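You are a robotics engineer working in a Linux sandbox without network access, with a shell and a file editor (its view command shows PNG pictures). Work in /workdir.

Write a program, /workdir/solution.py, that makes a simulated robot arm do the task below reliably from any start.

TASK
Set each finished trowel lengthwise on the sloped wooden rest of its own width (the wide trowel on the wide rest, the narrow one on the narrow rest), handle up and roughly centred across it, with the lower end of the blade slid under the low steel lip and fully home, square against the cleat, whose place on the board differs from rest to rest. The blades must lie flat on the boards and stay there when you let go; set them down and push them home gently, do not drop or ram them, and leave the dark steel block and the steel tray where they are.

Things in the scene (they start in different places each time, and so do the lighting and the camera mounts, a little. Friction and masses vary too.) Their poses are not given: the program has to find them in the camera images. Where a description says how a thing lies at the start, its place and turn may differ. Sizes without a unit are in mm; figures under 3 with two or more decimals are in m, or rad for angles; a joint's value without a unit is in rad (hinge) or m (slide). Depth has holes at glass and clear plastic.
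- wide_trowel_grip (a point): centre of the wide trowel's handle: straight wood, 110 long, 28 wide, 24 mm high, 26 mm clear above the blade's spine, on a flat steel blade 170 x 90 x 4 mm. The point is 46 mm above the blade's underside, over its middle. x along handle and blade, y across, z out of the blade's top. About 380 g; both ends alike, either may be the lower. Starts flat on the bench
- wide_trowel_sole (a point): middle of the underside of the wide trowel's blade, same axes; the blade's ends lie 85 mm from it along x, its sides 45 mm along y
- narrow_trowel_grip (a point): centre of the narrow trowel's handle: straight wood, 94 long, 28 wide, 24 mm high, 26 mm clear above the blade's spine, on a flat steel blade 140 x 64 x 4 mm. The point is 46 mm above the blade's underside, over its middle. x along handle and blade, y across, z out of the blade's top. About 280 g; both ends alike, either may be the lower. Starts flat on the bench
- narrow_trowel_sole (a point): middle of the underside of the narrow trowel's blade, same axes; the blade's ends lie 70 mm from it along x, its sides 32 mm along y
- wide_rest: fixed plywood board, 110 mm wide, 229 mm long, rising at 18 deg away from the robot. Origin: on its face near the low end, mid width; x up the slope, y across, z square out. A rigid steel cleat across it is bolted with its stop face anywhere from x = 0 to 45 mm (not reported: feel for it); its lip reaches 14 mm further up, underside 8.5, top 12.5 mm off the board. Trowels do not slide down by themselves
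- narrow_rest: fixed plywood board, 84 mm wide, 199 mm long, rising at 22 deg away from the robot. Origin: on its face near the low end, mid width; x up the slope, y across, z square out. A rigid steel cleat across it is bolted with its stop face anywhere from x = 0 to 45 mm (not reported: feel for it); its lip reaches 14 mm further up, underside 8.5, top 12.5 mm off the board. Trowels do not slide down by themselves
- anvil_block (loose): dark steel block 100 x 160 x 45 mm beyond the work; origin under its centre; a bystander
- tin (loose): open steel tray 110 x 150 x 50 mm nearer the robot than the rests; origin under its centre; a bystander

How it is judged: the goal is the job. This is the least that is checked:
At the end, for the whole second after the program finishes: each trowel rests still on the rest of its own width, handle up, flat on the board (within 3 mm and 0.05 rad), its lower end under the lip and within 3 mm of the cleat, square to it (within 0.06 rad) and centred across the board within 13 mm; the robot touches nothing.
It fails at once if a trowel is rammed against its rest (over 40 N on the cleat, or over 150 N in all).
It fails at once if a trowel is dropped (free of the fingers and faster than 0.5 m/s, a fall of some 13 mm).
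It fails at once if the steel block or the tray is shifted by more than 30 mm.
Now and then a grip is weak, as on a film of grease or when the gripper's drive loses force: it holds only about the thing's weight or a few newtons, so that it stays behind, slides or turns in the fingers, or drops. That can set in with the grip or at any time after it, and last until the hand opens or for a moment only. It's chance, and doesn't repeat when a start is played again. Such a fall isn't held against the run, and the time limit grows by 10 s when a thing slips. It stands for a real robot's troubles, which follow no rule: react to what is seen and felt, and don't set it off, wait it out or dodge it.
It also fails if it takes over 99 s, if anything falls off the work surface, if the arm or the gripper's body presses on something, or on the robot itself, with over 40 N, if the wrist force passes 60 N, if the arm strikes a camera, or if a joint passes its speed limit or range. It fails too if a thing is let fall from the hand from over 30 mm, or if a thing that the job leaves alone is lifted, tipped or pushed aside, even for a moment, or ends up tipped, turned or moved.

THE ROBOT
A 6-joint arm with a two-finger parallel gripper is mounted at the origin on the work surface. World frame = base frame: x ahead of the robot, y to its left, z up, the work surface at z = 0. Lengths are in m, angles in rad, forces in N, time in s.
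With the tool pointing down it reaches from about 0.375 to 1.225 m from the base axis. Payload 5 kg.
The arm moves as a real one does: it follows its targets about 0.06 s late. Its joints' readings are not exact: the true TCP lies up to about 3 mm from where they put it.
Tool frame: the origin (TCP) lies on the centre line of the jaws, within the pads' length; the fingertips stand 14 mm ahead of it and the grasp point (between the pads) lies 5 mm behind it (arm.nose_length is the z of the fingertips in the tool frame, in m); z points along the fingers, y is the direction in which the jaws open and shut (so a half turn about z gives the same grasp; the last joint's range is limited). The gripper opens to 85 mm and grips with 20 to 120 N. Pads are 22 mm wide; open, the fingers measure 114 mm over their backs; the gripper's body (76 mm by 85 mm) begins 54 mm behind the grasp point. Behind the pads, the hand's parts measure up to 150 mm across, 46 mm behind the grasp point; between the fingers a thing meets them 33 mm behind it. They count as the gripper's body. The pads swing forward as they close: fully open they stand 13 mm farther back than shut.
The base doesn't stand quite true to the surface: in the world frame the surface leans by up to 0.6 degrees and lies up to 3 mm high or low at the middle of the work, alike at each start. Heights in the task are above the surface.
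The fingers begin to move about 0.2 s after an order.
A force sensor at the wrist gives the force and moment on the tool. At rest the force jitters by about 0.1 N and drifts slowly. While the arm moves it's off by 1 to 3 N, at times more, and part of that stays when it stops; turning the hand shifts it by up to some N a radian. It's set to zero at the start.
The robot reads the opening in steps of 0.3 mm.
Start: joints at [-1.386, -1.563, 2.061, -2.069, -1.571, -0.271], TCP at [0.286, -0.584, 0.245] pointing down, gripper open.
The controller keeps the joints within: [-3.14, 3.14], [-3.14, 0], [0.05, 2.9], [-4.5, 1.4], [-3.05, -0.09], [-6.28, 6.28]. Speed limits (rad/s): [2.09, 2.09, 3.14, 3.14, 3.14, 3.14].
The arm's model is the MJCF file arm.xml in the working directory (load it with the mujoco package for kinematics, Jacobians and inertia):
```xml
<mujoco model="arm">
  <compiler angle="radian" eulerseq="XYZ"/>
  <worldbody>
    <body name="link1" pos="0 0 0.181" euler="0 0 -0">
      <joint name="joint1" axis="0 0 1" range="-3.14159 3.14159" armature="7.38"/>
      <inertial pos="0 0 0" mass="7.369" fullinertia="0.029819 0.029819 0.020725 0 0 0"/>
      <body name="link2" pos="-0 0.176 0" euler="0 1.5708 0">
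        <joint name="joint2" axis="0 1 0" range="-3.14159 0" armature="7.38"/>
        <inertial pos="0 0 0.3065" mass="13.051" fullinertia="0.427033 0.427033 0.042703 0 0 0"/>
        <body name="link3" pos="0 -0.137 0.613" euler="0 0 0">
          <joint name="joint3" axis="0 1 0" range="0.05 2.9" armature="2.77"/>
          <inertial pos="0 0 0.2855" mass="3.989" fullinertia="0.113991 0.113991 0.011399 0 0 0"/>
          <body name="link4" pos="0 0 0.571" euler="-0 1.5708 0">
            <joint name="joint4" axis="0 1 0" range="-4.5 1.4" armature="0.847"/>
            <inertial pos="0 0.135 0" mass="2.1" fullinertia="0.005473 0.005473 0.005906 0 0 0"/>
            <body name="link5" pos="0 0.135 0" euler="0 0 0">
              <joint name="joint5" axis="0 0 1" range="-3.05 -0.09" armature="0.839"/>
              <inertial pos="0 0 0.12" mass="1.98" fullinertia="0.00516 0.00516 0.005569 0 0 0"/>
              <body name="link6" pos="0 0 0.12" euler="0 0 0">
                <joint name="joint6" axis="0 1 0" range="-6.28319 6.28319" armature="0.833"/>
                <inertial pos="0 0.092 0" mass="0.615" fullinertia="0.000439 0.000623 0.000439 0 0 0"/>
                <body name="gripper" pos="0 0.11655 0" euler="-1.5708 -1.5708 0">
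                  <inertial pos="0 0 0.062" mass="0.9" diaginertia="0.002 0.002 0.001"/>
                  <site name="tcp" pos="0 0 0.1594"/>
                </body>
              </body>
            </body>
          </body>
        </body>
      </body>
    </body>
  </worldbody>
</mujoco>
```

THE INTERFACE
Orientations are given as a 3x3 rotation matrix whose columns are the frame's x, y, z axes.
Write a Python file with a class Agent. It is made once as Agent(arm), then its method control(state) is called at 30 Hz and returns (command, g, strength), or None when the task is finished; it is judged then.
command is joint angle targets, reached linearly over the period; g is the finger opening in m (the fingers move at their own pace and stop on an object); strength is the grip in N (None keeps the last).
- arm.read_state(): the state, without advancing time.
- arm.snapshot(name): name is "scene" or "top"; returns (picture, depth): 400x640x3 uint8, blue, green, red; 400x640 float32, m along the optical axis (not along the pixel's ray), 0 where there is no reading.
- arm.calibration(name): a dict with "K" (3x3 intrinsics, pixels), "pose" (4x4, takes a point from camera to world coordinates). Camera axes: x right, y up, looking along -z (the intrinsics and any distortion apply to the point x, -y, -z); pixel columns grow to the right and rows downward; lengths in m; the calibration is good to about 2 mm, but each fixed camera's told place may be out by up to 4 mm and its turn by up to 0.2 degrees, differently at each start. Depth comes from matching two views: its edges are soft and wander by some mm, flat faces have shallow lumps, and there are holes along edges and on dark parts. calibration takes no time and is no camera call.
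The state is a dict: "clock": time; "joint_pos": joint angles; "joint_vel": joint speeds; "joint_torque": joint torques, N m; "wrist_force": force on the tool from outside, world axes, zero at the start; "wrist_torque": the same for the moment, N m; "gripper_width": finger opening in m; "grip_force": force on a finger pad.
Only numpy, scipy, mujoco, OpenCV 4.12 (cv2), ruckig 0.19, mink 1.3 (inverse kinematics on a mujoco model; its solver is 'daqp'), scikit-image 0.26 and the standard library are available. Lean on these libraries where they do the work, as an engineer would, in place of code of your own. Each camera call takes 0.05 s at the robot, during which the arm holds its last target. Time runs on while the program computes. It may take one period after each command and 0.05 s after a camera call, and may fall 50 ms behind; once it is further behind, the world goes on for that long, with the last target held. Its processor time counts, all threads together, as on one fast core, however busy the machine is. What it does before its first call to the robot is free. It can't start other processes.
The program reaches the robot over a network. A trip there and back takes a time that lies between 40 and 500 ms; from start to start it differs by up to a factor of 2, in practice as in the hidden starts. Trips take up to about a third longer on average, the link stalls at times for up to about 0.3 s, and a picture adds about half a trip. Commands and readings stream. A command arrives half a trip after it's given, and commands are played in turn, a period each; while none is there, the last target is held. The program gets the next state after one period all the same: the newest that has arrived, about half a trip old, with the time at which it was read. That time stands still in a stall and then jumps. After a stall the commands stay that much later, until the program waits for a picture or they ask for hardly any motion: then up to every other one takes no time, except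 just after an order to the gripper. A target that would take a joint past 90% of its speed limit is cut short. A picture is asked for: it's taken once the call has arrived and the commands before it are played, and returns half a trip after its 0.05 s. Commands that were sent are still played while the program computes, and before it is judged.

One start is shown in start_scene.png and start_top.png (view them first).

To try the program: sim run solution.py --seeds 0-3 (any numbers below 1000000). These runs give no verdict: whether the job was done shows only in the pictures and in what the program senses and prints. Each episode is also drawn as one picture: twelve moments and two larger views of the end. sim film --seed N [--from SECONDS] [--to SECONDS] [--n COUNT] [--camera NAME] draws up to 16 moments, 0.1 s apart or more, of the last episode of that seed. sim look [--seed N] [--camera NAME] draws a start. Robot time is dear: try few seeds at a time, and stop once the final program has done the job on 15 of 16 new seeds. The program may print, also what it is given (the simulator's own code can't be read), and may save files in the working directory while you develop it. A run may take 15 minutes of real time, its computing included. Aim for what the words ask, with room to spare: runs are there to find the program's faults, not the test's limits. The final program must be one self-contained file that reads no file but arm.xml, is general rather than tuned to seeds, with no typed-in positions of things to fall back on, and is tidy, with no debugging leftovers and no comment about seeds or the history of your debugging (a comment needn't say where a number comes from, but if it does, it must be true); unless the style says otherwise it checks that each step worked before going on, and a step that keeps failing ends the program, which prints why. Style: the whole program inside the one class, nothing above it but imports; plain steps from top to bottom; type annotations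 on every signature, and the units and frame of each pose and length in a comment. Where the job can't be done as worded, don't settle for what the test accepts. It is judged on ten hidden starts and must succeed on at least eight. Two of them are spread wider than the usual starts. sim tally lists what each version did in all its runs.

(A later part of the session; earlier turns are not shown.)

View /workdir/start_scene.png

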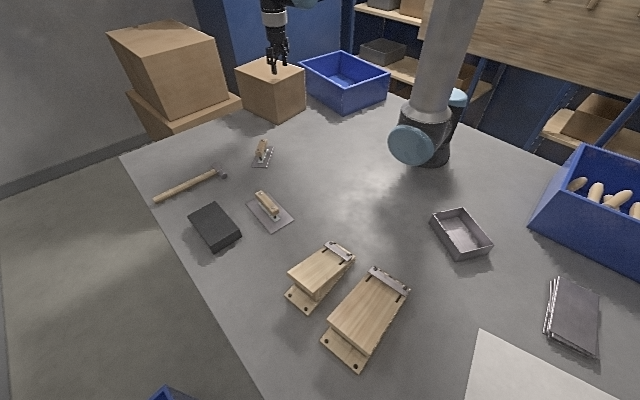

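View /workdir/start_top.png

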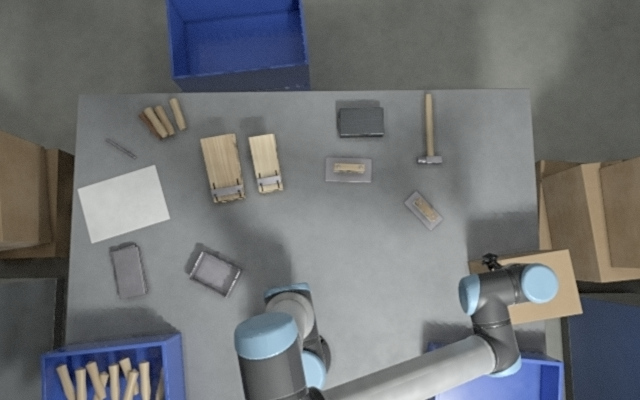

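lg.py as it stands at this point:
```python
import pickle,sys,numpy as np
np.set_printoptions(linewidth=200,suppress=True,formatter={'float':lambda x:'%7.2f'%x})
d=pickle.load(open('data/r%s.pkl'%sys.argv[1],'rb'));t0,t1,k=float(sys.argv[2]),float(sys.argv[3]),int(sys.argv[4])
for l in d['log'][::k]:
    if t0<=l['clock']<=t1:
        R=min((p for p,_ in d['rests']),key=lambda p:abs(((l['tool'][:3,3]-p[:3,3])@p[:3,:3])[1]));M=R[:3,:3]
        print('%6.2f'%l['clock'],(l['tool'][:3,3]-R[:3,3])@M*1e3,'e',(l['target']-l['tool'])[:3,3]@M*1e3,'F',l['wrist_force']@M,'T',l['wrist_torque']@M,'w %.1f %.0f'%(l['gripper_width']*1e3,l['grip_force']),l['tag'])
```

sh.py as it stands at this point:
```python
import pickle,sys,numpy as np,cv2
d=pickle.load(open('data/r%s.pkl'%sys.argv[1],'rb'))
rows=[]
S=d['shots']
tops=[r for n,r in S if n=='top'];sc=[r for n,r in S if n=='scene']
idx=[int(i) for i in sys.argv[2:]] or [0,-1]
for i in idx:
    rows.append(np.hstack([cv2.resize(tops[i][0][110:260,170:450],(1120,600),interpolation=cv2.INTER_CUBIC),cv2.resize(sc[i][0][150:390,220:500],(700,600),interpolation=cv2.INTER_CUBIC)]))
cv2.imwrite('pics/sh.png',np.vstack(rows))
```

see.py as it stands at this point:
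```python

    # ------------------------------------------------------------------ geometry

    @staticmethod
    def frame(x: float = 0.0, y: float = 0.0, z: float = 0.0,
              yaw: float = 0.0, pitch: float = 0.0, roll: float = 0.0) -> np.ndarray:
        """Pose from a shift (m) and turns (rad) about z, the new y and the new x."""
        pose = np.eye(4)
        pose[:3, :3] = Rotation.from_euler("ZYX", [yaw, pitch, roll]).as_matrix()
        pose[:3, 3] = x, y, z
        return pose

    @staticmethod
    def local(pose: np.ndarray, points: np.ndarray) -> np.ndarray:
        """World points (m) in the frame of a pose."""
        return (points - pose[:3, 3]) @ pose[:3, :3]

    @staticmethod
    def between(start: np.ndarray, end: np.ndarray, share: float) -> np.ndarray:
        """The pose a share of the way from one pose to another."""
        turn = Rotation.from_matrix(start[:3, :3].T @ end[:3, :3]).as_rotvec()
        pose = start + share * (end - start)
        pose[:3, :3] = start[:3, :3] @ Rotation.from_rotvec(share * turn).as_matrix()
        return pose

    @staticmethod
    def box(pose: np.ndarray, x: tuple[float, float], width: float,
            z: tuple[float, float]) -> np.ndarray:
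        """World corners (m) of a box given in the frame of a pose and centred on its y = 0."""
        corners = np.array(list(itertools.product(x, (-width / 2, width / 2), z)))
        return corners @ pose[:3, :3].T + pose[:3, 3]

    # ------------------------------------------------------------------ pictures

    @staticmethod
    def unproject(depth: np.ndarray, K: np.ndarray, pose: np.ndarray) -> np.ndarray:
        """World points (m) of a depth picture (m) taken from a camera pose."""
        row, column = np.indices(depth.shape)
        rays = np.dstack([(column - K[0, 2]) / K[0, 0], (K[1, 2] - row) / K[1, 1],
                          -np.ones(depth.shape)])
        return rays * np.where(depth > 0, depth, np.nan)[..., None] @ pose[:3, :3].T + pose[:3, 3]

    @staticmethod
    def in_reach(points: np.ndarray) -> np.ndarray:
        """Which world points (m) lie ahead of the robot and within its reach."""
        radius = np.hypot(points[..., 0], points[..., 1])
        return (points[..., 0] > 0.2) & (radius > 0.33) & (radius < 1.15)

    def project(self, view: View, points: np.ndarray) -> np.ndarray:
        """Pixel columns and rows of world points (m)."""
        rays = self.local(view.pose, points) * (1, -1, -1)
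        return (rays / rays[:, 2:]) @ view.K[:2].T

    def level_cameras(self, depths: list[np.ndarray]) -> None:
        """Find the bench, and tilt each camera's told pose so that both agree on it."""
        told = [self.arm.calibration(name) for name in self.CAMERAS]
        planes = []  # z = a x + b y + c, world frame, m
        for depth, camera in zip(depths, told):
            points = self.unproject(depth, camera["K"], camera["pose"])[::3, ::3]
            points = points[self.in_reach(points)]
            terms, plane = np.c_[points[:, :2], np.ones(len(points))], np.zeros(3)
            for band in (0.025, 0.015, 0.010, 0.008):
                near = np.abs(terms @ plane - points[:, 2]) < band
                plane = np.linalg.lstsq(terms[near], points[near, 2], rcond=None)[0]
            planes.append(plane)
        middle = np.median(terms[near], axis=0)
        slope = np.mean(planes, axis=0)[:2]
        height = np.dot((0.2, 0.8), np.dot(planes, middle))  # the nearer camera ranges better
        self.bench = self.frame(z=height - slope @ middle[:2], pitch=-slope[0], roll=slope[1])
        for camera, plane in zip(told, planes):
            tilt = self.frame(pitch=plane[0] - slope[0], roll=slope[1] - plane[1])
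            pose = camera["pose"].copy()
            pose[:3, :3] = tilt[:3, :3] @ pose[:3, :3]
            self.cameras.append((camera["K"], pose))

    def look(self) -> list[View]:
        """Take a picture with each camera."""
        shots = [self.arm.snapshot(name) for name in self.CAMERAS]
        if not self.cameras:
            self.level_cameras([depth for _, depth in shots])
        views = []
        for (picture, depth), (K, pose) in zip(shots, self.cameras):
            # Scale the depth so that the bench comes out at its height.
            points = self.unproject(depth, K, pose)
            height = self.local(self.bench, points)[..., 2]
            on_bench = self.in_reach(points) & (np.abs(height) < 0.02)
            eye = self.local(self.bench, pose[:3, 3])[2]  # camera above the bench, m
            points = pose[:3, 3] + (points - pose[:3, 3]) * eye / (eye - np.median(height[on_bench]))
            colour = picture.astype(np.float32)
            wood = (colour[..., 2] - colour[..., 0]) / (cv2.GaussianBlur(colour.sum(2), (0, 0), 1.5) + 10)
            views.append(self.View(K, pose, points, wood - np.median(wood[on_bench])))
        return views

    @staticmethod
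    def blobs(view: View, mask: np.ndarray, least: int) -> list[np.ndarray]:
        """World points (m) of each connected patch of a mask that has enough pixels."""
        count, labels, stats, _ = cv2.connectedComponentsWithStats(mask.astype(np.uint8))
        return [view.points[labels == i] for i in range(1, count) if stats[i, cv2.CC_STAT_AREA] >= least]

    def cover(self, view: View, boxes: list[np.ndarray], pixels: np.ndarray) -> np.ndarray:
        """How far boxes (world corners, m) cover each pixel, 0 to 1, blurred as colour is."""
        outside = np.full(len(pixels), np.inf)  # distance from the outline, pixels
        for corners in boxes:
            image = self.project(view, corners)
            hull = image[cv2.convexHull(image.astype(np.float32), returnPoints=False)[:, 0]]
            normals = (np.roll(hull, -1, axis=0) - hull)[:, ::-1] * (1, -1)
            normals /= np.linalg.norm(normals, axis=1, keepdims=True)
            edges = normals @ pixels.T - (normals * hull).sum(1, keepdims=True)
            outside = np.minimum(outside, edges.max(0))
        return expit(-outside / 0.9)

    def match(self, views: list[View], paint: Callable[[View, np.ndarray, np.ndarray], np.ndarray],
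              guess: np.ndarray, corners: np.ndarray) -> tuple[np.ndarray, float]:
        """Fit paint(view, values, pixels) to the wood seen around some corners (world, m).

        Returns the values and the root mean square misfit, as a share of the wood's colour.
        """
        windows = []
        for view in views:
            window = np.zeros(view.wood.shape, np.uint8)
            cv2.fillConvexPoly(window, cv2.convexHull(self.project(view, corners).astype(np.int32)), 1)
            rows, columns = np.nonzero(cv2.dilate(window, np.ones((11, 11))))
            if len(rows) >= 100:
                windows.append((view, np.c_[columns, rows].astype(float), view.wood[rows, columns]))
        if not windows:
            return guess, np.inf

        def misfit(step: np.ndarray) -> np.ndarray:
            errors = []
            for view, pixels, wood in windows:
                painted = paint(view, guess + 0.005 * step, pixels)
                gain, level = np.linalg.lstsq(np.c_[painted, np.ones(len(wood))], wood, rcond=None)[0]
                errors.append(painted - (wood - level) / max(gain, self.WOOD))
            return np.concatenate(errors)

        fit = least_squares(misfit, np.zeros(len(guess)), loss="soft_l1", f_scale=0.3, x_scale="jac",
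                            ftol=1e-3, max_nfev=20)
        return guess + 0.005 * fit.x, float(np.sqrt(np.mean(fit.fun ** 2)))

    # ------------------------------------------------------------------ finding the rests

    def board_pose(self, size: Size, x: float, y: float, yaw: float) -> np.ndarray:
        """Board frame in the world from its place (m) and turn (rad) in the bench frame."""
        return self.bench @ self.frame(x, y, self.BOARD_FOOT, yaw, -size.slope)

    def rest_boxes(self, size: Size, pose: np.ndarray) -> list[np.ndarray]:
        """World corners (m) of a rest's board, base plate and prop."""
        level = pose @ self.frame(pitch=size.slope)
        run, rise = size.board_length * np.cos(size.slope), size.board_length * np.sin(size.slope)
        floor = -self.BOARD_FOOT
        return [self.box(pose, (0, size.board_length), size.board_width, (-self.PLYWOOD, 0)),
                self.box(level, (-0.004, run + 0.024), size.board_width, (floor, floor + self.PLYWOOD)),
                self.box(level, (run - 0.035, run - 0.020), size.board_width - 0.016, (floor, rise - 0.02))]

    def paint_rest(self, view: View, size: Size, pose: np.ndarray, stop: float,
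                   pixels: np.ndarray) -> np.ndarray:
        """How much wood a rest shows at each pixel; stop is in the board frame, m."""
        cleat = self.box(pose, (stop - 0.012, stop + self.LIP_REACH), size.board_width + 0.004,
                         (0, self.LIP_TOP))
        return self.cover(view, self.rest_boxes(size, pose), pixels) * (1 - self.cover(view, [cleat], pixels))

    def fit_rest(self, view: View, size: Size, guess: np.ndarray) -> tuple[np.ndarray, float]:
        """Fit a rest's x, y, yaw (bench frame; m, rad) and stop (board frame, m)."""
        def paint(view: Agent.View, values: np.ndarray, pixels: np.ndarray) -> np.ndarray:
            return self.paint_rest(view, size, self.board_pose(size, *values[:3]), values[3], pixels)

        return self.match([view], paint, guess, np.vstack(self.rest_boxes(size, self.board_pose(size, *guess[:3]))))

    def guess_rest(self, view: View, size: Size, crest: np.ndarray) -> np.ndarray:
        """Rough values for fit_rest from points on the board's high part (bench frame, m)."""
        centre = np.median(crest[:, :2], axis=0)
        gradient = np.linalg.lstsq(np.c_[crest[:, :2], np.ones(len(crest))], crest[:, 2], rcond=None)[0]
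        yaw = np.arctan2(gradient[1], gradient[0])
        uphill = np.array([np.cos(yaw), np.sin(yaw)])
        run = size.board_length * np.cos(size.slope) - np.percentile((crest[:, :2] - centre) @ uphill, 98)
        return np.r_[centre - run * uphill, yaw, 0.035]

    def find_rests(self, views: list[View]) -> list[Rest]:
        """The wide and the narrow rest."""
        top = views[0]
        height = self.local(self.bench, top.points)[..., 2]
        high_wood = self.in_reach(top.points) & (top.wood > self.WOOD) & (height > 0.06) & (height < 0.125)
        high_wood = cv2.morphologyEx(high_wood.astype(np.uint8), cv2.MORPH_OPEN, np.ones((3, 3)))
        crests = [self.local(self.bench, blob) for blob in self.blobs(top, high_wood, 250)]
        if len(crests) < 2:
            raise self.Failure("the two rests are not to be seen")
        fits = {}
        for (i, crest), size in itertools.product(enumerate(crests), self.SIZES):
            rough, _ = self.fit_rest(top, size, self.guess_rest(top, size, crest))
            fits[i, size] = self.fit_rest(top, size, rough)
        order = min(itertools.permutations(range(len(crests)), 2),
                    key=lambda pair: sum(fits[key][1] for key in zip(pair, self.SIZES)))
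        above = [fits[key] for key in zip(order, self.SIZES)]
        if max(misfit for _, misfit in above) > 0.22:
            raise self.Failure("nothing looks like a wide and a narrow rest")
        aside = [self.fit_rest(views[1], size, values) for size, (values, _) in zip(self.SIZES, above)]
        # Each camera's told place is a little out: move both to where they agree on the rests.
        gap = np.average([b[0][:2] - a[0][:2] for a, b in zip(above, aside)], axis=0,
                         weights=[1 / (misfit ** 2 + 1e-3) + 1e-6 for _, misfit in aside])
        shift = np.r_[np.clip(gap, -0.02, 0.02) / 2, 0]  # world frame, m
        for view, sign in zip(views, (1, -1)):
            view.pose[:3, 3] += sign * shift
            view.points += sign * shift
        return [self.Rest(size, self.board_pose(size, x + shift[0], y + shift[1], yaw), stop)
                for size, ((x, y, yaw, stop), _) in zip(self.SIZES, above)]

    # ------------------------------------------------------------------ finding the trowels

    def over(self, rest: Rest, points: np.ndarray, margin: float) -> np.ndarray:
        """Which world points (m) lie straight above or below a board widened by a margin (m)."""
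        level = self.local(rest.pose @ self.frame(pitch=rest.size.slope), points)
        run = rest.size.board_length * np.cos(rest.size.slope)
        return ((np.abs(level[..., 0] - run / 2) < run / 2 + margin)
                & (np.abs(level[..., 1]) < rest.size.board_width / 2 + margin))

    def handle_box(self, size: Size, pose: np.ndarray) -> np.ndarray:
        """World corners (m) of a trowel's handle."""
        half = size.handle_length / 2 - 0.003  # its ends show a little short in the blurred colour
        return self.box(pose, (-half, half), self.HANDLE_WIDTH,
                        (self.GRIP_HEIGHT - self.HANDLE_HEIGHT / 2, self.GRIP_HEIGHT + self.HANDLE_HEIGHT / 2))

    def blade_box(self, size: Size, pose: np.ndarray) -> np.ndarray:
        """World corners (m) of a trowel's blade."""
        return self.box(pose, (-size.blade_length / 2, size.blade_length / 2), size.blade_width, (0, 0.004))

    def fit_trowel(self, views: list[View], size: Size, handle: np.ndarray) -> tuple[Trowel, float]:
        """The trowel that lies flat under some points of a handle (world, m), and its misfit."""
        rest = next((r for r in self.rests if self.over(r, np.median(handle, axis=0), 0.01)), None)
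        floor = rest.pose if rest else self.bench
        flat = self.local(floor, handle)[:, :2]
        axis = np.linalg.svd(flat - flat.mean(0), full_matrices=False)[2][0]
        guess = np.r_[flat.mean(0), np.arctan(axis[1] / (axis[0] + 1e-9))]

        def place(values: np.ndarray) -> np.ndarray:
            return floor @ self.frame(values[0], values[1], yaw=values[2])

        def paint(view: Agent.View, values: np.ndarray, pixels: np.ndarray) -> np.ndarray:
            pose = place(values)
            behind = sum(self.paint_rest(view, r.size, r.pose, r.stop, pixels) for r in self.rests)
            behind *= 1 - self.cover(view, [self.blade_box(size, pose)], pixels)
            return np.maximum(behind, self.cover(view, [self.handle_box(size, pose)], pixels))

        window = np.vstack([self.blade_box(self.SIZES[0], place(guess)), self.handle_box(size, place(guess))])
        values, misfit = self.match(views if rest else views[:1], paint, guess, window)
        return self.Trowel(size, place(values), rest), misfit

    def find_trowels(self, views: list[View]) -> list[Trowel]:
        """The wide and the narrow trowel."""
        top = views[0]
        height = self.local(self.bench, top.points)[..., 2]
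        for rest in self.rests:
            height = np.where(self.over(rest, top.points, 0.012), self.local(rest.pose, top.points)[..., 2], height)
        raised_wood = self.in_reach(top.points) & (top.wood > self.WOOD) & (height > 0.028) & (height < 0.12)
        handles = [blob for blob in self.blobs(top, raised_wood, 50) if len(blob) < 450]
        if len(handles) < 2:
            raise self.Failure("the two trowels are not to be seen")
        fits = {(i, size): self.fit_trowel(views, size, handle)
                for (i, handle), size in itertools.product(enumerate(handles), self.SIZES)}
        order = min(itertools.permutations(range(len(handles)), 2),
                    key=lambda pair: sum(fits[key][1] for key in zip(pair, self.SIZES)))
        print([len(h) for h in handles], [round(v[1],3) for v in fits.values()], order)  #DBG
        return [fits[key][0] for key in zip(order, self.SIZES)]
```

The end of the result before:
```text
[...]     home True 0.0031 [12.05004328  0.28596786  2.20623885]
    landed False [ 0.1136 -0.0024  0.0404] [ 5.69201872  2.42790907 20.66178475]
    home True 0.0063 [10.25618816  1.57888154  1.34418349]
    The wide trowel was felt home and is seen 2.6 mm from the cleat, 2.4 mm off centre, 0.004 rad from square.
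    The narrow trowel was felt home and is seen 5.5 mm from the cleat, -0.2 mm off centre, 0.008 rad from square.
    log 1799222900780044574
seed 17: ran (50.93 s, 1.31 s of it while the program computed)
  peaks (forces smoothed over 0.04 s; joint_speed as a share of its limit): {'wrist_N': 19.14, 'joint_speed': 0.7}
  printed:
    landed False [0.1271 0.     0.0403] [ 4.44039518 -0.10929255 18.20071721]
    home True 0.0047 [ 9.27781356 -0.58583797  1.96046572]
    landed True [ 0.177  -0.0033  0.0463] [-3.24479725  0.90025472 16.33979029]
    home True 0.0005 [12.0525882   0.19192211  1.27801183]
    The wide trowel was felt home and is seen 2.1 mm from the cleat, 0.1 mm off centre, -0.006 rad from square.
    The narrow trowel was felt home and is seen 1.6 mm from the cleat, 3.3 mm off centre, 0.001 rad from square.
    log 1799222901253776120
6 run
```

```bash
cd /workdir; python3 lg.py 1799222863258823313 4 6.4 3 | cut -c1-7,8-33,62-; echo; python3 lg.py 1799222863258823313 12.5 16.5 3| cut -c1-7,8-33,62-; echo;  python3 lg.py 1799222901253776120 28 41 5| cut -c1-7,8-33,62-; python3 sh.py 1799222863258823313 1 2; ls -t pics | head -8
```

View /workdir/pics/sh.png

```text
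  4.02 [  95.81 -227.77  -11.76] F [   0.01    0.82   -0.80] T [  -0.00   -0.03   -0.01] w 62.1 0 pick/settle/wait
  4.12 [  92.66 -227.73  -19.17] F [  -0.45    0.03   -0.67] T [   0.00   -0.01    0.00] w 62.1 0 pick/settle/wait
  4.22 [  92.33 -227.80  -20.37] F [  -0.23    0.04    0.10] T [  -0.01   -0.01    0.01] w 62.1 0 pick/settle/wait_for
  4.32 [  92.56 -227.88  -20.24] F [  -0.13    0.16    0.01] T [  -0.01   -0.02    0.00] w 62.1 0 pick/wait_for
  4.42 [  92.62 -227.89  -20.19] F [  -0.06    0.01    0.01] T [  -0.01   -0.01   -0.01] w 62.1 0 pick/wait_for
  4.52 [  92.63 -227.89  -20.17] F [  -0.02   -0.04    0.06] T [  -0.01   -0.01   -0.01] w 62.1 0 pick/wait_for
  4.62 [  92.63 -227.89  -20.17] F [  -0.09   -0.08    0.17] T [  -0.01   -0.03    0.00] w 62.1 0 pick/wait_for
  4.72 [  92.62 -227.89  -20.17] F [  -0.12    0.02    0.13] T [   0.00   -0.02   -0.00] w 62.1 0 pick/wait_for
  4.82 [  92.64 -227.90  -20.17] F [  -0.14   -0.10   -0.08] T [  -0.01   -0.03    0.01] w 54.9 0 pick/wait_for
  4.92 [  92.64 -227.90  -20.17] F [  -0.06   -0.08    0.06] T [  -0.00   -0.02    0.01] w 40.2 0 pick/wait_for
  5.02 [  92.77 -227.95  -20.12] F [   0.12   -1.35    0.06] T [  -0.25   -0.04    0.12] w 27.7 21 pick/wait
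  5.12 [  92.76 -227.96  -20.13] F [   0.58   -0.28    1.28] T [  -0.04   -0.04    0.02] w 27.7 21 pick/wait
  5.22 [  92.73 -227.94  -20.14] F [   0.59   -0.26    1.03] T [  -0.07   -0.06    0.05] w 27.7 21 pick/move
  5.32 [  92.74 -227.95  -20.13] F [   0.43   -0.09    1.11] T [  -0.04   -0.03    0.04] w 27.7 21 pick/move
  5.42 [  92.73 -227.95  -20.13] F [   0.46   -0.07    1.05] T [  -0.05   -0.03    0.03] w 27.7 21 pick/move
  5.52 [  92.63 -227.79  -19.65] F [  -1.37   -0.00   -3.59] T [  -0.03   -0.04    0.02] w 27.7 20 pick/move
  5.62 [  94.28 -227.68  -14.99] F [  -2.12   -0.40   -4.26] T [  -0.03    0.02    0.02] w 27.7 20 pick/move
  5.72 [  97.86 -227.75   -6.41] F [  -1.60   -0.44   -3.34] T [  -0.05    0.03    0.02] w 27.5 20 pick/move
  5.82 [ 101.60 -227.79    2.60] F [  -1.42   -0.01   -2.62] T [  -0.04    0.01    0.02] w 27.5 20 pick/move
  5.92 [ 105.23 -227.78   11.53] F [  -1.25   -0.13   -2.50] T [  -0.04    0.03    0.02] w 26.6 20 pick/settle/wait
  6.01 [ 108.43 -227.94   18.66] F [   0.23   -0.30    0.44] T [  -0.01   -0.02    0.01] w 12.1 0 pick/settle/wait
  6.12 [ 109.75 -228.00   21.66] F [   0.26   -0.20    0.49] T [  -0.01   -0.00   -0.01] w 0.0 0 pick/settle/wait
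  6.21 [ 109.61 -227.93   21.66] F [  -0.14    0.12    0.08] T [   0.00    0.01    0.00] w 0.0 0 let_go/wait_for
  6.32 [ 109.50 -227.89   21.57] F [  -0.02   -0.08   -0.12] T [  -0.01   -0.01   -0.01] w 0.0 0 let_go/wait_for

 12.54 [ 119.01 -381.72  166.47] F [   0.65    0.76    0.34] T [   0.00   -0.01   -0.01] w 62.1 0 pick/move
 12.64 [ 128.61 -339.54  157.24] F [   0.41    0.37    0.29] T [   0.05   -0.02   -0.03] w 62.1 0 pick/move
 12.74 [ 137.65 -299.77  148.58] F [  -0.44    1.80    0.54] T [   0.18   -0.08   -0.08] w 62.1 0 pick/move
 12.84 [ 144.81 -267.54  141.50] F [   0.15    0.79    1.32] T [   0.20   -0.08   -0.07] w 62.1 0 pick/move
 12.94 [ 149.99 -244.65  136.49] F [  -0.39    1.48   -0.32] T [   0.19   -0.08   -0.08] w 62.1 0 pick/move
 13.04 [ 153.07 -231.05  133.50] F [   0.80    1.27   -0.22] T [   0.18   -0.08   -0.07] w 62.1 0 pick/move
 13.14 [ 154.19 -226.20  132.42] F [  -0.27    0.71    0.11] T [   0.08   -0.04   -0.04] w 62.1 0 pick/move
 13.24 [ 154.30 -225.90  132.19] F [   0.09   -0.24    0.49] T [   0.01    0.00    0.00] w 62.1 0 pick/move
 13.33 [ 153.45 -226.12  129.58] F [   0.65    0.42    0.94] T [  -0.01   -0.02   -0.01] w 62.1 0 pick/move
 13.44 [ 148.92 -226.25  118.02] F [   0.47   -0.16    0.91] T [  -0.01   -0.01   -0.00] w 62.1 0 pick/move
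 13.54 [ 141.83 -226.26  100.77] F [  -0.12   -1.14    0.50] T [   0.00   -0.03   -0.00] w 62.1 0 pick/move
 13.64 [ 134.25 -226.24   82.35] F [  -0.79   -0.26   -0.51] T [  -0.01   -0.01   -0.00] w 62.1 0 pick/move
 13.74 [ 126.87 -226.29   64.06] F [   0.58   -1.38    0.46] T [  -0.00   -0.02    0.00] w 62.1 0 pick/move
 13.84 [ 119.52 -226.35   45.80] F [   0.30   -0.59    1.09] T [  -0.01   -0.02   -0.00] w 62.1 0 pick/move
 13.94 [ 112.17 -226.41   27.55] F [  -0.15    0.25    0.32] T [  -0.01   -0.02   -0.00] w 62.1 0 pick/move
 14.04 [ 104.82 -226.47    9.31] F [   0.86    0.17   -0.19] T [  -0.01   -0.03    0.01] w 62.1 0 pick/move
 14.14 [  97.89 -226.46   -7.48] F [   0.32    0.42   -1.05] T [   0.00   -0.03    0.01] w 62.1 0 pick/settle/wait
 14.23 [  93.76 -226.40  -17.25] F [   0.31    0.03   -1.45] T [  -0.01   -0.02   -0.00] w 62.1 0 pick/settle/wait
 14.34 [  92.52 -226.42  -20.42] F [  -0.23   -0.01   -0.06] T [  -0.02   -0.02    0.01] w 62.1 0 pick/settle/wait
 14.44 [  92.75 -226.52  -20.38] F [  -0.03   -0.03    0.14] T [  -0.01   -0.02    0.01] w 62.1 0 pick/wait_for
 14.54 [  92.86 -226.56  -20.29] F [   0.03   -0.07    0.29] T [  -0.00   -0.02    0.00] w 62.1 0 pick/wait_for
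 14.64 [  92.87 -226.55  -20.27] F [   0.05    0.02    0.25] T [  -0.02   -0.03   -0.00] w 62.1 0 pick/wait_for
 14.74 [  92.87 -226.56  -20.27] F [  -0.01    0.02    0.41] T [  -0.00   -0.02    0.02] w 62.1 0 pick/wait_for
 14.84 [  92.88 -226.55  -20.27] F [  -0.07    0.00    0.26] T [  -0.00   -0.02    0.00] w 62.1 0 pick/wait_for
 14.94 [  92.88 -226.55  -20.27] F [  -0.02   -0.12    0.18] T [  -0.00   -0.03    0.00] w 50.0 0 pick/wait_for
 15.04 [  92.88 -226.56  -20.26] F [  -0.04   -0.05    0.25] T [   0.01   -0.02    0.00] w 35.0 0 pick/wait_for
 15.14 [  93.00 -226.62  -20.23] F [   0.66   -0.27    1.45] T [  -0.02   -0.09    0.02] w 27.7 21 pick/wait
 15.23 [  93.00 -226.62  -20.23] F [   0.54   -0.27    1.40] T [  -0.03   -0.05    0.05] w 27.7 21 pick/move
 15.34 [  92.96 -226.61  -20.24] F [   0.26   -0.04    0.99] T [  -0.01    0.01    0.07] w 27.7 21 pick/move
 15.43 [  92.96 -226.60  -20.24] F [   0.25   -0.17    1.17] T [  -0.04   -0.01    0.05] w 27.7 21 pick/move
 15.54 [  92.96 -226.60  -20.22] F [   0.27   -0.30   -0.85] T [  -0.09   -0.16    0.05] w 27.7 21 pick/move
 15.64 [  93.22 -226.44  -18.82] F [  -0.72   -0.04   -2.35] T [   0.03   -0.09   -0.01] w 27.7 20 pick/move
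 15.74 [  95.71 -226.40  -12.39] F [  -1.19   -0.08   -2.20] T [  -0.05    0.03    0.03] w 27.7 20 pick/move
 15.84 [  99.47 -226.48   -3.46] F [  -1.74   -0.82   -1.32] T [  -0.10    0.06    0.04] w 27.5 20 pick/move
 15.94 [ 103.16 -226.50    5.53] F [  -0.63   -0.70   -1.47] T [  -0.09    0.05    0.04] w 27.2 20 pick/settle/wait
 16.04 [ 106.79 -226.53   14.34] F [   0.53   -0.15    0.35] T [  -0.01    0.00    0.01] w 21.7 0 pick/settle/wait
 16.14 [ 109.54 -226.65   20.46] F [   0.29   -0.30    0.90] T [   0.00   -0.02    0.01] w 5.5 0 pick/settle/wait
 16.24 [ 109.98 -226.64   21.62] F [  -0.01   -0.03    0.25] T [  -0.01    0.00    0.00] w 0.0 0 pick/settle/wait_for
 16.34 [ 109.79 -226.57   21.51] F [   0.06    0.06    0.21] T [   0.00   -0.01   -0.01] w 0.0 0 let_go/wait_for
 16.44 [ 109.74 -226.55   21.47] F [   0.09   -0.11    0.08] T [  -0.01   -0.00    0.00] w 0.0 0 let_go/wait_for

 28.03 [ -61.29 -228.13  200.14] F [   0.42   -0.16    1.17] T [  -0.03   -0.02    0.00] w 62.1 0 pick/move
 28.20 [ -69.43 -228.23  175.02] F [  -0.10    0.06   -0.87] T [  -0.02   -0.02    0.00] w 62.1 0 pick/move
 28.37 [ -79.85 -228.19  143.25] F [  -1.19    0.43    0.74] T [  -0.01   -0.02    0.00] w 62.1 0 pick/move
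 28.53 [ -90.04 -228.31  111.69] F [  -0.15   -0.30    0.10] T [  -0.01   -0.02   -0.01] w 62.1 0 pick/move
 28.70 [-100.20 -228.43   80.20] F [   0.15   -0.66   -0.03] T [  -0.01   -0.03   -0.00] w 62.1 0 pick/settle/wait
 28.87 [-108.22 -228.31   56.16] F [  -0.29   -0.22   -0.93] T [  -0.04   -0.01    0.01] w 62.1 0 pick/settle/wait
 29.03 [-109.44 -228.38   52.12] F [  -0.04   -0.06    0.35] T [  -0.01   -0.01   -0.01] w 62.1 0 pick/wait_for
 29.20 [-109.25 -228.49   52.30] F [   0.06    0.04    0.38] T [  -0.00   -0.01   -0.00] w 62.1 0 pick/wait_for
 29.37 [-109.24 -228.50   52.31] F [  -0.08   -0.09    0.24] T [  -0.01   -0.01   -0.00] w 62.1 0 pick/wait_for
 29.53 [-109.24 -228.49   52.32] F [  -0.17   -0.12    0.04] T [  -0.03   -0.00    0.01] w 57.2 0 pick/wait_for
 29.70 [-109.24 -228.52   52.32] F [  -3.73  -10.88    7.07] T [  -2.17    1.07    0.66] w 32.7 2 pick/wait_for
 29.87 [-109.07 -228.63   52.40] F [   0.72   -0.28    2.41] T [  -0.05   -0.04    0.01] w 27.7 21 pick/move
 30.03 [-109.08 -228.63   52.39] F [   0.68   -0.43    2.47] T [  -0.04   -0.04   -0.00] w 27.7 21 pick/move
 30.20 [-109.10 -228.60   52.44] F [  -0.51   -0.49   -2.40] T [  -0.11   -0.11    0.04] w 27.7 20 pick/move
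 30.37 [-107.57 -228.09   58.87] F [  -2.01    0.02   -4.71] T [  -0.02    0.01   -0.01] w 27.7 20 pick/move
 30.53 [-102.46 -228.23   74.06] F [  -1.22   -0.18   -4.56] T [  -0.01   -0.03   -0.00] w 27.5 30 pick/move
 30.70 [ -97.50 -228.29   89.06] F [  -1.93    0.72   -3.42] T [   0.01   -0.03    0.01] w 27.5 30 pick/settle/wait
 30.87 [ -95.41 -228.39   95.10] F [  -1.38   -0.04   -4.14] T [  -0.02   -0.03   -0.01] w 27.5 30 pick/settle/wait_for
 31.03 [ -95.63 -228.25   94.95] F [  -1.55   -0.19   -4.59] T [  -0.01   -0.01    0.01] w 27.5 30 carry/move
 31.20 [ -95.65 -228.24   94.92] F [  -1.59   -0.27   -4.42] T [  -0.02   -0.02    0.00] w 27.5 30 carry/move
 31.37 [ -95.45 -228.14   95.91] F [  -2.24   -0.09   -5.82] T [  -0.01    0.01    0.01] w 27.5 30 carry/move
 31.53 [ -90.48 -227.85  112.06] F [  -2.44   -0.36   -5.51] T [  -0.02    0.02   -0.01] w 27.5 30 carry/move
 31.70 [ -78.73 -227.88  147.71] F [  -1.71   -1.07   -3.83] T [  -0.01   -0.01   -0.02] w 27.5 30 carry/move
 31.87 [ -69.07 -227.99  176.74] F [  -1.81    0.11   -1.91] T [  -0.02   -0.03    0.01] w 27.5 30 carry/move
 32.03 [ -67.07 -227.83  183.32] F [  -1.70   -0.04   -3.99] T [  -0.02    0.00    0.00] w 27.5 30 carry/move
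 32.20 [ -63.62 -224.41  182.02] F [  -2.29   -1.42   -3.93] T [  -0.22    0.24    0.05] w 27.5 30 carry/move
 32.37 [ -42.90 -206.16  176.57] F [  -3.59   -1.31   -4.02] T [  -0.22    0.31    0.05] w 27.5 30 carry/move
 32.53 [  -2.55 -170.50  165.93] F [  -3.92   -1.46   -4.06] T [  -0.13    0.45    0.04] w 27.5 30 carry/move
 32.70 [  50.54 -123.37  151.93] F [  -2.17   -0.32   -4.70] T [   0.05    0.49   -0.03] w 27.5 30 carry/move
 32.86 [ 101.79  -77.82  138.31] F [  -1.67   -0.02   -3.61] T [   0.12    0.63   -0.02] w 27.5 30 carry/move
 33.03 [ 150.55  -34.44  125.32] F [  -0.63   -0.19   -4.60] T [   0.22    0.68   -0.04] w 27.5 30 carry/move
 33.20 [ 177.70  -10.26  118.02] F [   0.06    0.67   -5.42] T [   0.20    0.78   -0.00] w 27.5 30 carry/move
 33.37 [ 185.87   -2.99  115.83] F [  -1.41    0.05   -4.31] T [   0.06    0.97   -0.01] w 27.5 30 carry/move
 33.53 [ 185.50   -2.99  113.82] F [  -1.48   -0.33   -2.82] T [   0.00    0.96    0.00] w 27.5 30 carry/move
 33.70 [ 180.49   -3.12   98.43] F [  -1.55   -0.19   -4.65] T [  -0.03    1.07   -0.01] w 27.5 30 set_down/settle/wait
 33.87 [ 176.04   -3.16   85.98] F [  -1.83   -0.21   -5.57] T [  -0.02    1.14    0.01] w 27.5 30 set_down/settle/wait
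 34.03 [ 176.18   -3.20   85.55] F [  -1.44   -0.19   -4.19] T [  -0.02    1.07    0.00] w 27.5 30 set_down/feel
 34.20 [ 176.25   -3.20   85.63] F [  -1.56   -0.23   -4.30] T [   0.00    1.07    0.00] w 27.5 30 set_down/feel
 34.37 [ 176.33   -3.21   83.51] F [  -1.72   -0.41   -4.28] T [  -0.00    1.06   -0.01] w 27.5 30 set_down/feel
 34.53 [ 176.22   -3.20   79.34] F [  -1.55   -0.37   -5.15] T [  -0.04    1.05   -0.01] w 27.5 30 set_down/feel
 34.70 [ 176.31   -3.21   77.06] F [  -1.77    0.13   -4.21] T [  -0.03    1.05    0.00] w 27.5 30 set_down/feel
 34.87 [ 176.24   -3.20   72.91] F [  -1.58   -0.09   -4.26] T [  -0.02    1.06   -0.00] w 27.5 30 set_down/feel
 35.03 [ 176.29   -3.20   70.52] F [  -1.81   -0.67   -3.90] T [  -0.01    1.05    0.01] w 27.5 30 set_down/feel
 35.20 [ 176.25   -3.20   66.45] F [  -1.67   -0.22   -4.32] T [  -0.03    1.05    0.00] w 27.5 30 set_down/feel
 35.37 [ 176.26   -3.20   63.92] F [  -1.92   -0.02   -3.80] T [  -0.02    1.06   -0.01] w 27.5 30 set_down/feel
 35.53 [ 176.24   -3.20   59.98] F [  -1.60   -0.06   -4.55] T [  -0.02    1.07   -0.00] w 27.5 30 set_down/feel
 35.70 [ 176.24   -3.21   57.28] F [  -1.69   -0.20   -4.10] T [  -0.03    1.06    0.00] w 27.5 30 set_down/feel
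 35.87 [ 176.27   -3.20   53.55] F [  -1.80   -0.18   -4.10] T [  -0.03    1.06   -0.01] w 27.5 30 set_down/feel
 36.03 [ 176.24   -3.20   50.64] F [  -1.82   -0.23   -4.14] T [  -0.01    1.07   -0.02] w 27.5 30 set_down/feel
 36.20 [ 176.27   -3.20   47.10] F [  -1.61   -0.43   -4.37] T [  -0.02    1.04    0.01] w 27.5 30 set_down/feel
 36.37 [ 176.94   -3.29   46.29] F [  -5.57    0.26   13.64] T [  -0.02    2.03   -0.03] w 27.5 33 set_down/settle/wait
 36.53 [ 176.96   -3.27   46.30] F [  -4.76    0.43   12.00] T [   0.05    1.82   -0.02] w 27.5 32 set_down/settle/wait
 36.70 [ 176.95   -3.26   46.30] F [  -4.86    0.58   12.05] T [   0.10    1.80   -0.03] w 27.5 32 set_down/settle/wait
 36.87 [ 176.95   -3.27   46.30] F [  -4.83    0.61   11.92] T [   0.09    1.80   -0.02] w 27.5 32 set_down/move
 37.03 [ 176.96   -3.26   46.31] F [  -4.77    0.64   11.98] T [   0.08    1.81   -0.03] w 27.5 32 set_down/settle/wait
 37.20 [ 176.85   -3.28   46.41] F [  -1.16   -0.41   -2.56] T [  -0.12    0.80    0.01] w 27.5 30 set_down/settle/wait
 37.37 [ 176.31   -3.22   47.21] F [  -1.50   -0.15   -4.30] T [  -0.02    1.06   -0.00] w 27.5 30 push_home/feel
 37.53 [ 176.25   -3.20   47.16] F [  -1.58   -0.13   -4.26] T [  -0.02    1.06    0.01] w 27.5 30 push_home/feel
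 37.70 [ 176.04   -3.21   47.17] F [  -1.51   -0.12   -4.14] T [  -0.01    1.04    0.01] w 27.5 30 push_home/feel
 37.87 [ 174.36   -3.20   47.16] F [  -1.75   -0.34   -4.44] T [  -0.02    1.08    0.01] w 27.5 30 push_home/feel
 38.03 [ 173.50   -3.20   47.16] F [  -1.49   -0.16   -4.28] T [  -0.03    1.03   -0.01] w 27.5 30 push_home/feel
 38.20 [ 171.97   -3.20   47.16] F [  -1.65   -0.16   -4.29] T [  -0.01    1.06   -0.00] w 27.5 30 push_home/feel
 38.37 [ 170.93   -3.19   47.15] F [  -1.39   -0.05   -4.17] T [  -0.02    1.05   -0.00] w 27.5 30 push_home/feel
 38.53 [ 169.55   -3.20   47.16] F [  -1.73   -0.17   -4.30] T [  -0.02    1.07   -0.00] w 27.5 30 push_home/feel
 38.70 [ 168.37   -3.19   47.15] F [  -1.66   -0.02   -4.38] T [  -0.02    1.06   -0.01] w 27.5 30 push_home/feel
 38.87 [ 167.12   -3.20   47.16] F [  -1.51   -0.17   -4.14] T [  -0.02    1.07    0.00] w 27.5 30 push_home/feel
 39.03 [ 165.82   -3.19   47.16] F [  -1.80   -0.14   -4.29] T [  -0.01    1.07   -0.00] w 27.5 30 push_home/feel
 39.20 [ 164.77   -3.20   47.17] F [  -1.43    0.26   -4.22] T [  -0.02    1.07    0.00] w 27.5 30 push_home/feel
 39.37 [ 163.28   -3.19   47.15] F [  -1.48   -0.21   -4.43] T [  -0.01    1.08    0.00] w 27.5 30 push_home/feel
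 39.53 [ 162.33   -3.21   47.17] F [  -1.47   -0.07   -4.38] T [  -0.04    1.05    0.01] w 27.5 30 push_home/feel
 39.70 [ 160.79   -3.19   47.15] F [  -1.70   -0.23   -4.40] T [  -0.01    1.09   -0.00] w 27.5 30 push_home/feel
 39.87 [ 159.88   -3.21   47.17] F [  -1.54   -0.05   -4.22] T [  -0.01    1.04    0.00] w 27.5 30 push_home/feel
 40.03 [ 158.30   -3.20   47.16] F [  -1.69   -0.27   -4.39] T [  -0.03    1.08    0.00] w 27.5 30 push_home/feel
 40.20 [ 157.40   -3.20   47.17] F [  -1.50    0.15   -4.50] T [  -0.02    1.04   -0.02] w 27.5 30 push_home/feel
 40.37 [ 155.89   -3.19   47.17] F [  -1.63   -0.32   -4.32] T [  -0.03    1.09    0.01] w 27.5 30 push_home/feel
 40.53 [ 154.90   -3.20   47.17] F [  -1.35   -0.19   -4.22] T [  -0.01    1.06    0.00] w 27.5 30 push_home/feel
 40.70 [ 153.43   -3.19   47.17] F [  -1.56   -0.06   -4.36] T [  -0.02    1.07   -0.01] w 27.5 30 push_home/feel
 40.87 [ 152.39   -3.19   47.17] F [  -1.51    0.10   -4.31] T [  -0.02    1.07    0.01] w 27.5 30 push_home/feel
sh.png
film_23_17.png
film_23_16.png
film_23_15.png
film_23_14.png
film_23_13.png
film_23_12.png
film_17_4.png
```

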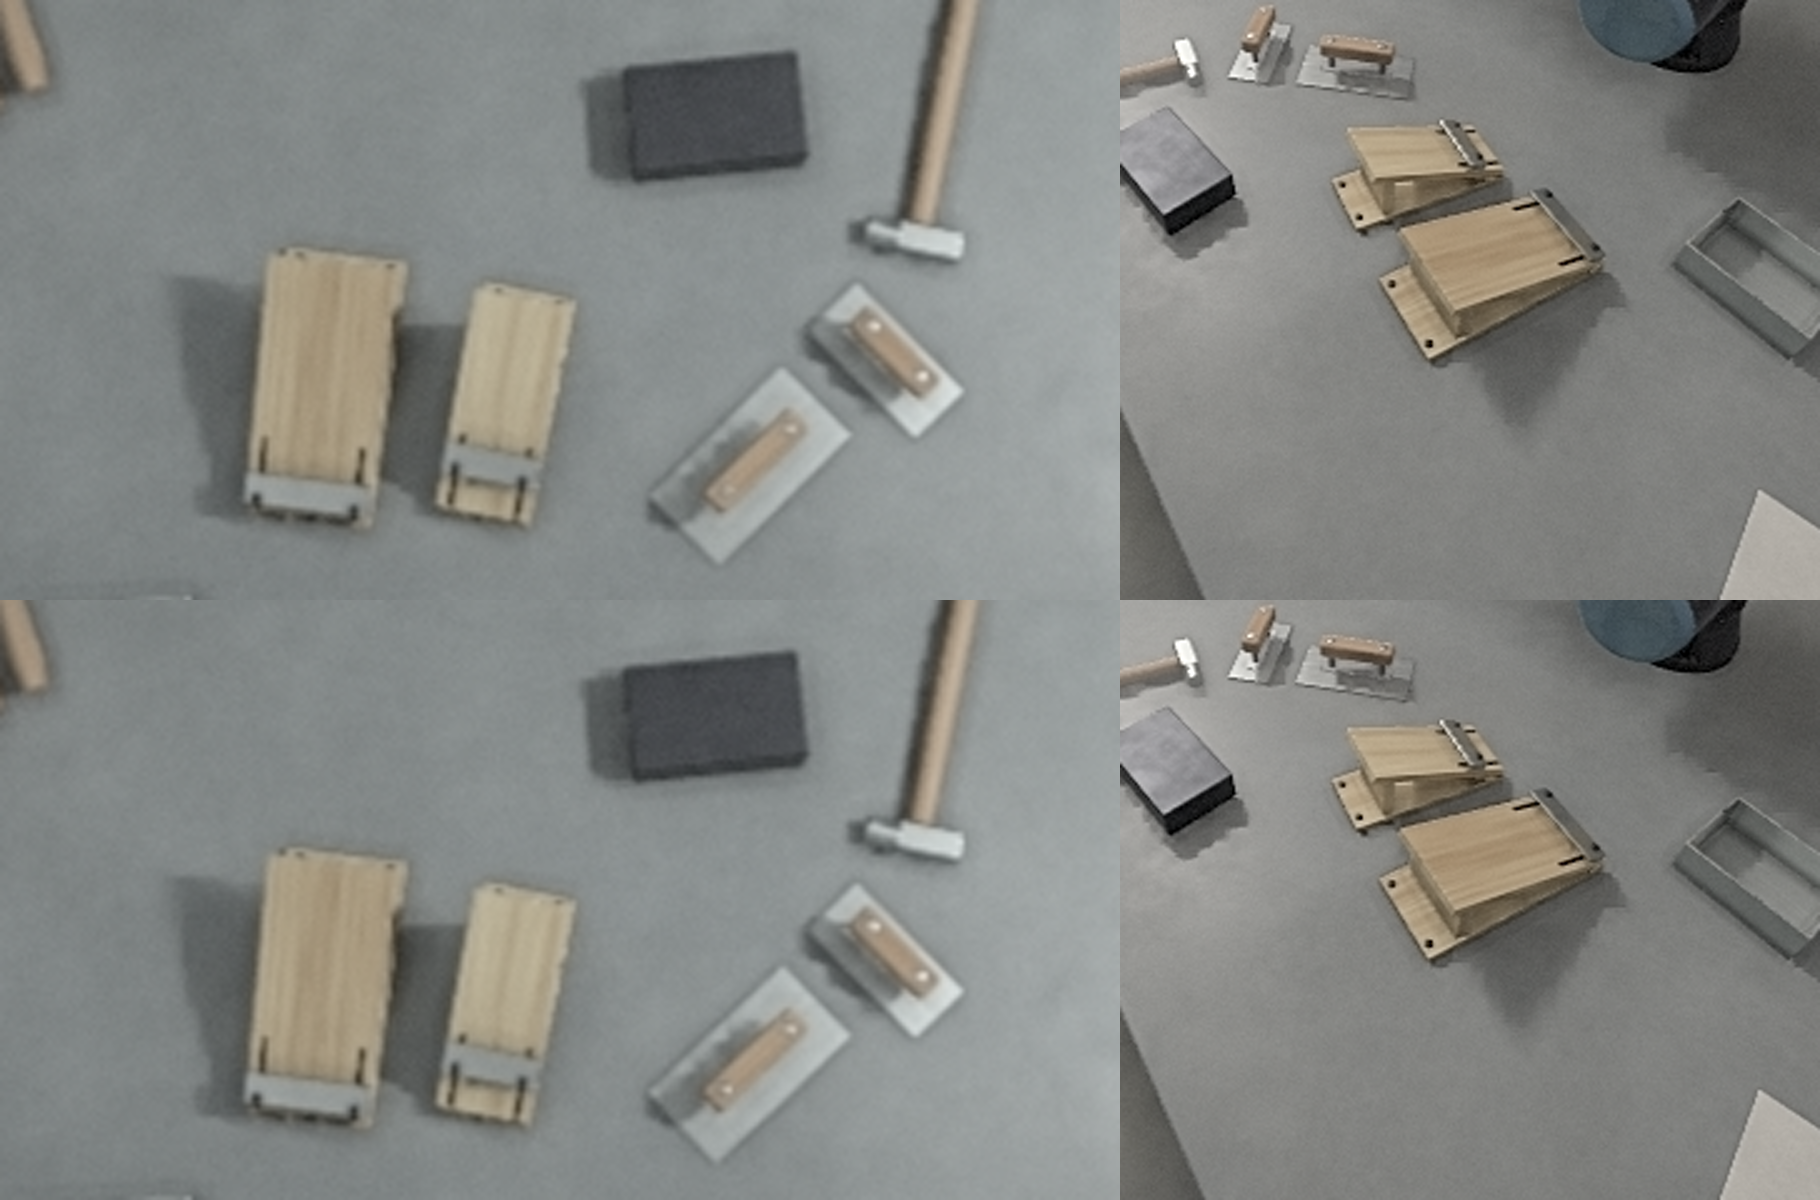

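```bash
cd /workdir; python3 - <<'E'
s=open('see.py').read()
s=s.replace('''        cleat = self.box(pose, (stop - 0.012, stop + self.LIP_REACH), size.board_width + 0.004,
                         (0, self.LIP_TOP))
''','''        lip_edge = stop + self.LIP_REACH - 0.003  # the board's colour bleeds this far over the lip
        cleat = self.box(pose, (stop - 0.015, lip_edge), size.board_width + 0.004, (0, self.LIP_TOP))
''')
open('see.py','w').write(s)
E
cat > drop.py <<'E'


_B2 = Agent
class Agent(_B2):
    DROPS=2; STOP=True
    def carry(s, rest, view):
        s.n=getattr(s,'n',0)+1
        rng=np.random.default_rng()
        y=rng.uniform(min(r.pose[1,3] for r in s.rests)-0.13, rest.pose[1,3]-0.02)
        done=s.n>s.DROPS
        if done and s.STOP: raise s.Failure('test over')
        for _ in super().carry(rest, view):
            if not done and s.target[1,3]>y-0.09:
                done=True; s.opening=0.04; k=0; print('drop at',round(y,3),[r.pose[1,3].round(3) for r in s.rests])
            elif s.opening==0.04:
                k+=1
                if k>14: s.opening=0.0
            yield
        if s.opening>0: s.opening=0.0; yield from s.wait(0.8)
E
cat head.py job.py see.py dbg.py drop.py > exp.py; sim run exp.py --seeds 20-23 | grep -v 'drawn'
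```

```text
seed 20: ran (32.57 s, 1.13 s of it while the program computed)
  peaks (forces smoothed over 0.04 s; joint_speed as a share of its limit): {'wrist_N': 5.37, 'joint_speed': 0.66}
  printed:
    [90, 163, 232, 79] [0.498, 0.494, 0.103, 0.055, 0.048, 0.073, 0.259, 0.259] (2, 1)
    drop at -0.064 [np.float64(0.099), np.float64(-0.068)]
    8.7 s, wide trowel: it slipped out of the fingers.
    [155, 224, 76, 77] [0.103, 0.055, 0.05, 0.069, 0.24, 0.26, 0.311, 0.311] (1, 0)
    drop at 0.004 [np.float64(0.099), np.float64(-0.068)]
    21.2 s, wide trowel: it slipped out of the fingers.
    [75, 135, 228, 89] [0.502, 0.503, 0.105, 0.057, 0.048, 0.068, 0.944, 0.307] (2, 1)
    Giving up: test over.
    log 1799222974877835348
seed 21: ran (34.36 s, 1.34 s of it while the program computed)
  peaks (forces smoothed over 0.04 s; joint_speed as a share of its limit): {'wrist_N': 4.88, 'joint_speed': 0.68}
  printed:
    [371, 231, 197, 94] [0.321, 0.329, 0.048, 0.077, 0.086, 0.051, 0.247, 0.247] (1, 2)
    drop at 0.19 [np.float64(0.049), np.float64(0.238)]
    9.3 s, narrow trowel: it slipped out of the fingers.
    [362, 249, 227, 87, 102] [0.317, 0.325, 0.049, 0.077, 0.093, 0.052, 0.256, 0.277, 0.282, 0.282] (1, 2)
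    drop at -0.038 [np.float64(0.049), np.float64(0.238)]
    22.1 s, narrow trowel: it slipped out of the fingers.
    [321, 245, 197, 87] [0.322, 0.324, 0.048, 0.076, 0.095, 0.053, 0.264, 0.264] (1, 2)
    Giving up: test over.
    log 1799222974999985180
seed 22: ran (52.38 s, 1.66 s of it while the program computed)
  peaks (forces smoothed over 0.04 s; joint_speed as a share of its limit): {'wrist_N': 5.49, 'joint_speed': 0.45}
  printed:
    [384, 156, 286, 60] [0.315, 0.321, 0.092, 0.055, 0.051, 0.083, 1.057, 1.037] (2, 1)
    drop at 0.154 [np.float64(0.246), np.float64(0.057)]
    10.3 s, wide trowel: it slipped out of the fingers.
    [350, 154, 98, 163, 64] [0.32, 0.325, 0.787, 0.653, 0.348, 0.346, 0.091, 0.054, 1.054, 1.036] (0, 3)
    21.9 s, wide trowel: the fingers did not close on the handle.
    [357, 151, 92, 166, 58] [0.316, 0.321, 0.777, 0.659, 0.351, 0.35, 0.09, 0.054, 0.259, 0.259] (4, 3)
    32.9 s, wide trowel: the fingers did not close on the handle.
    [389, 167, 84, 163, 66] [0.322, 0.327, 0.783, 0.669, 0.359, 0.353, 0.09, 0.054, 1.045, 1.028] (0, 3)
    43.8 s, wide trowel: the fingers did not close on the handle.
    [398, 149, 159, 68] [0.319, 0.325, 0.787, 0.665, 0.091, 0.053, 1.03, 1.012] (0, 2)
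    Giving up: the wide trowel is not home after 4 attempts.
    log 1799222974894416533
seed 23: stopped at 29.52 s: the force at the wrist passed 60 N (29.52 s, 1.18 s of it while the program computed)
  peaks (forces smoothed over 0.04 s; joint_speed as a share of its limit): {'wrist_N': 66.68, 'joint_speed': 0.47}
  printed:
    [371, 182, 189, 60, 60] [0.341, 0.326, 0.052, 0.068, 0.096, 0.054, 0.374, 0.374, 1.107, 0.234] (1, 2)
    drop at -0.066 [np.float64(-0.015), np.float64(0.166)]
    8.3 s, narrow trowel: it slipped out of the fingers.
    [389, 175, 186, 61] [0.324, 0.32, 0.052, 0.066, 0.109, 0.055, 1.068, 0.249] (1, 2)
    drop at 0.039 [np.float64(-0.015), np.float64(0.166)]
    21.3 s, narrow trowel: it slipped out of the fingers.
    [342, 141, 164, 66, 61] [0.34, 0.325, 0.278, 0.198, 0.051, 0.067, 0.388, 0.389, 1.113, 0.241] (2, 1)
4 run
```

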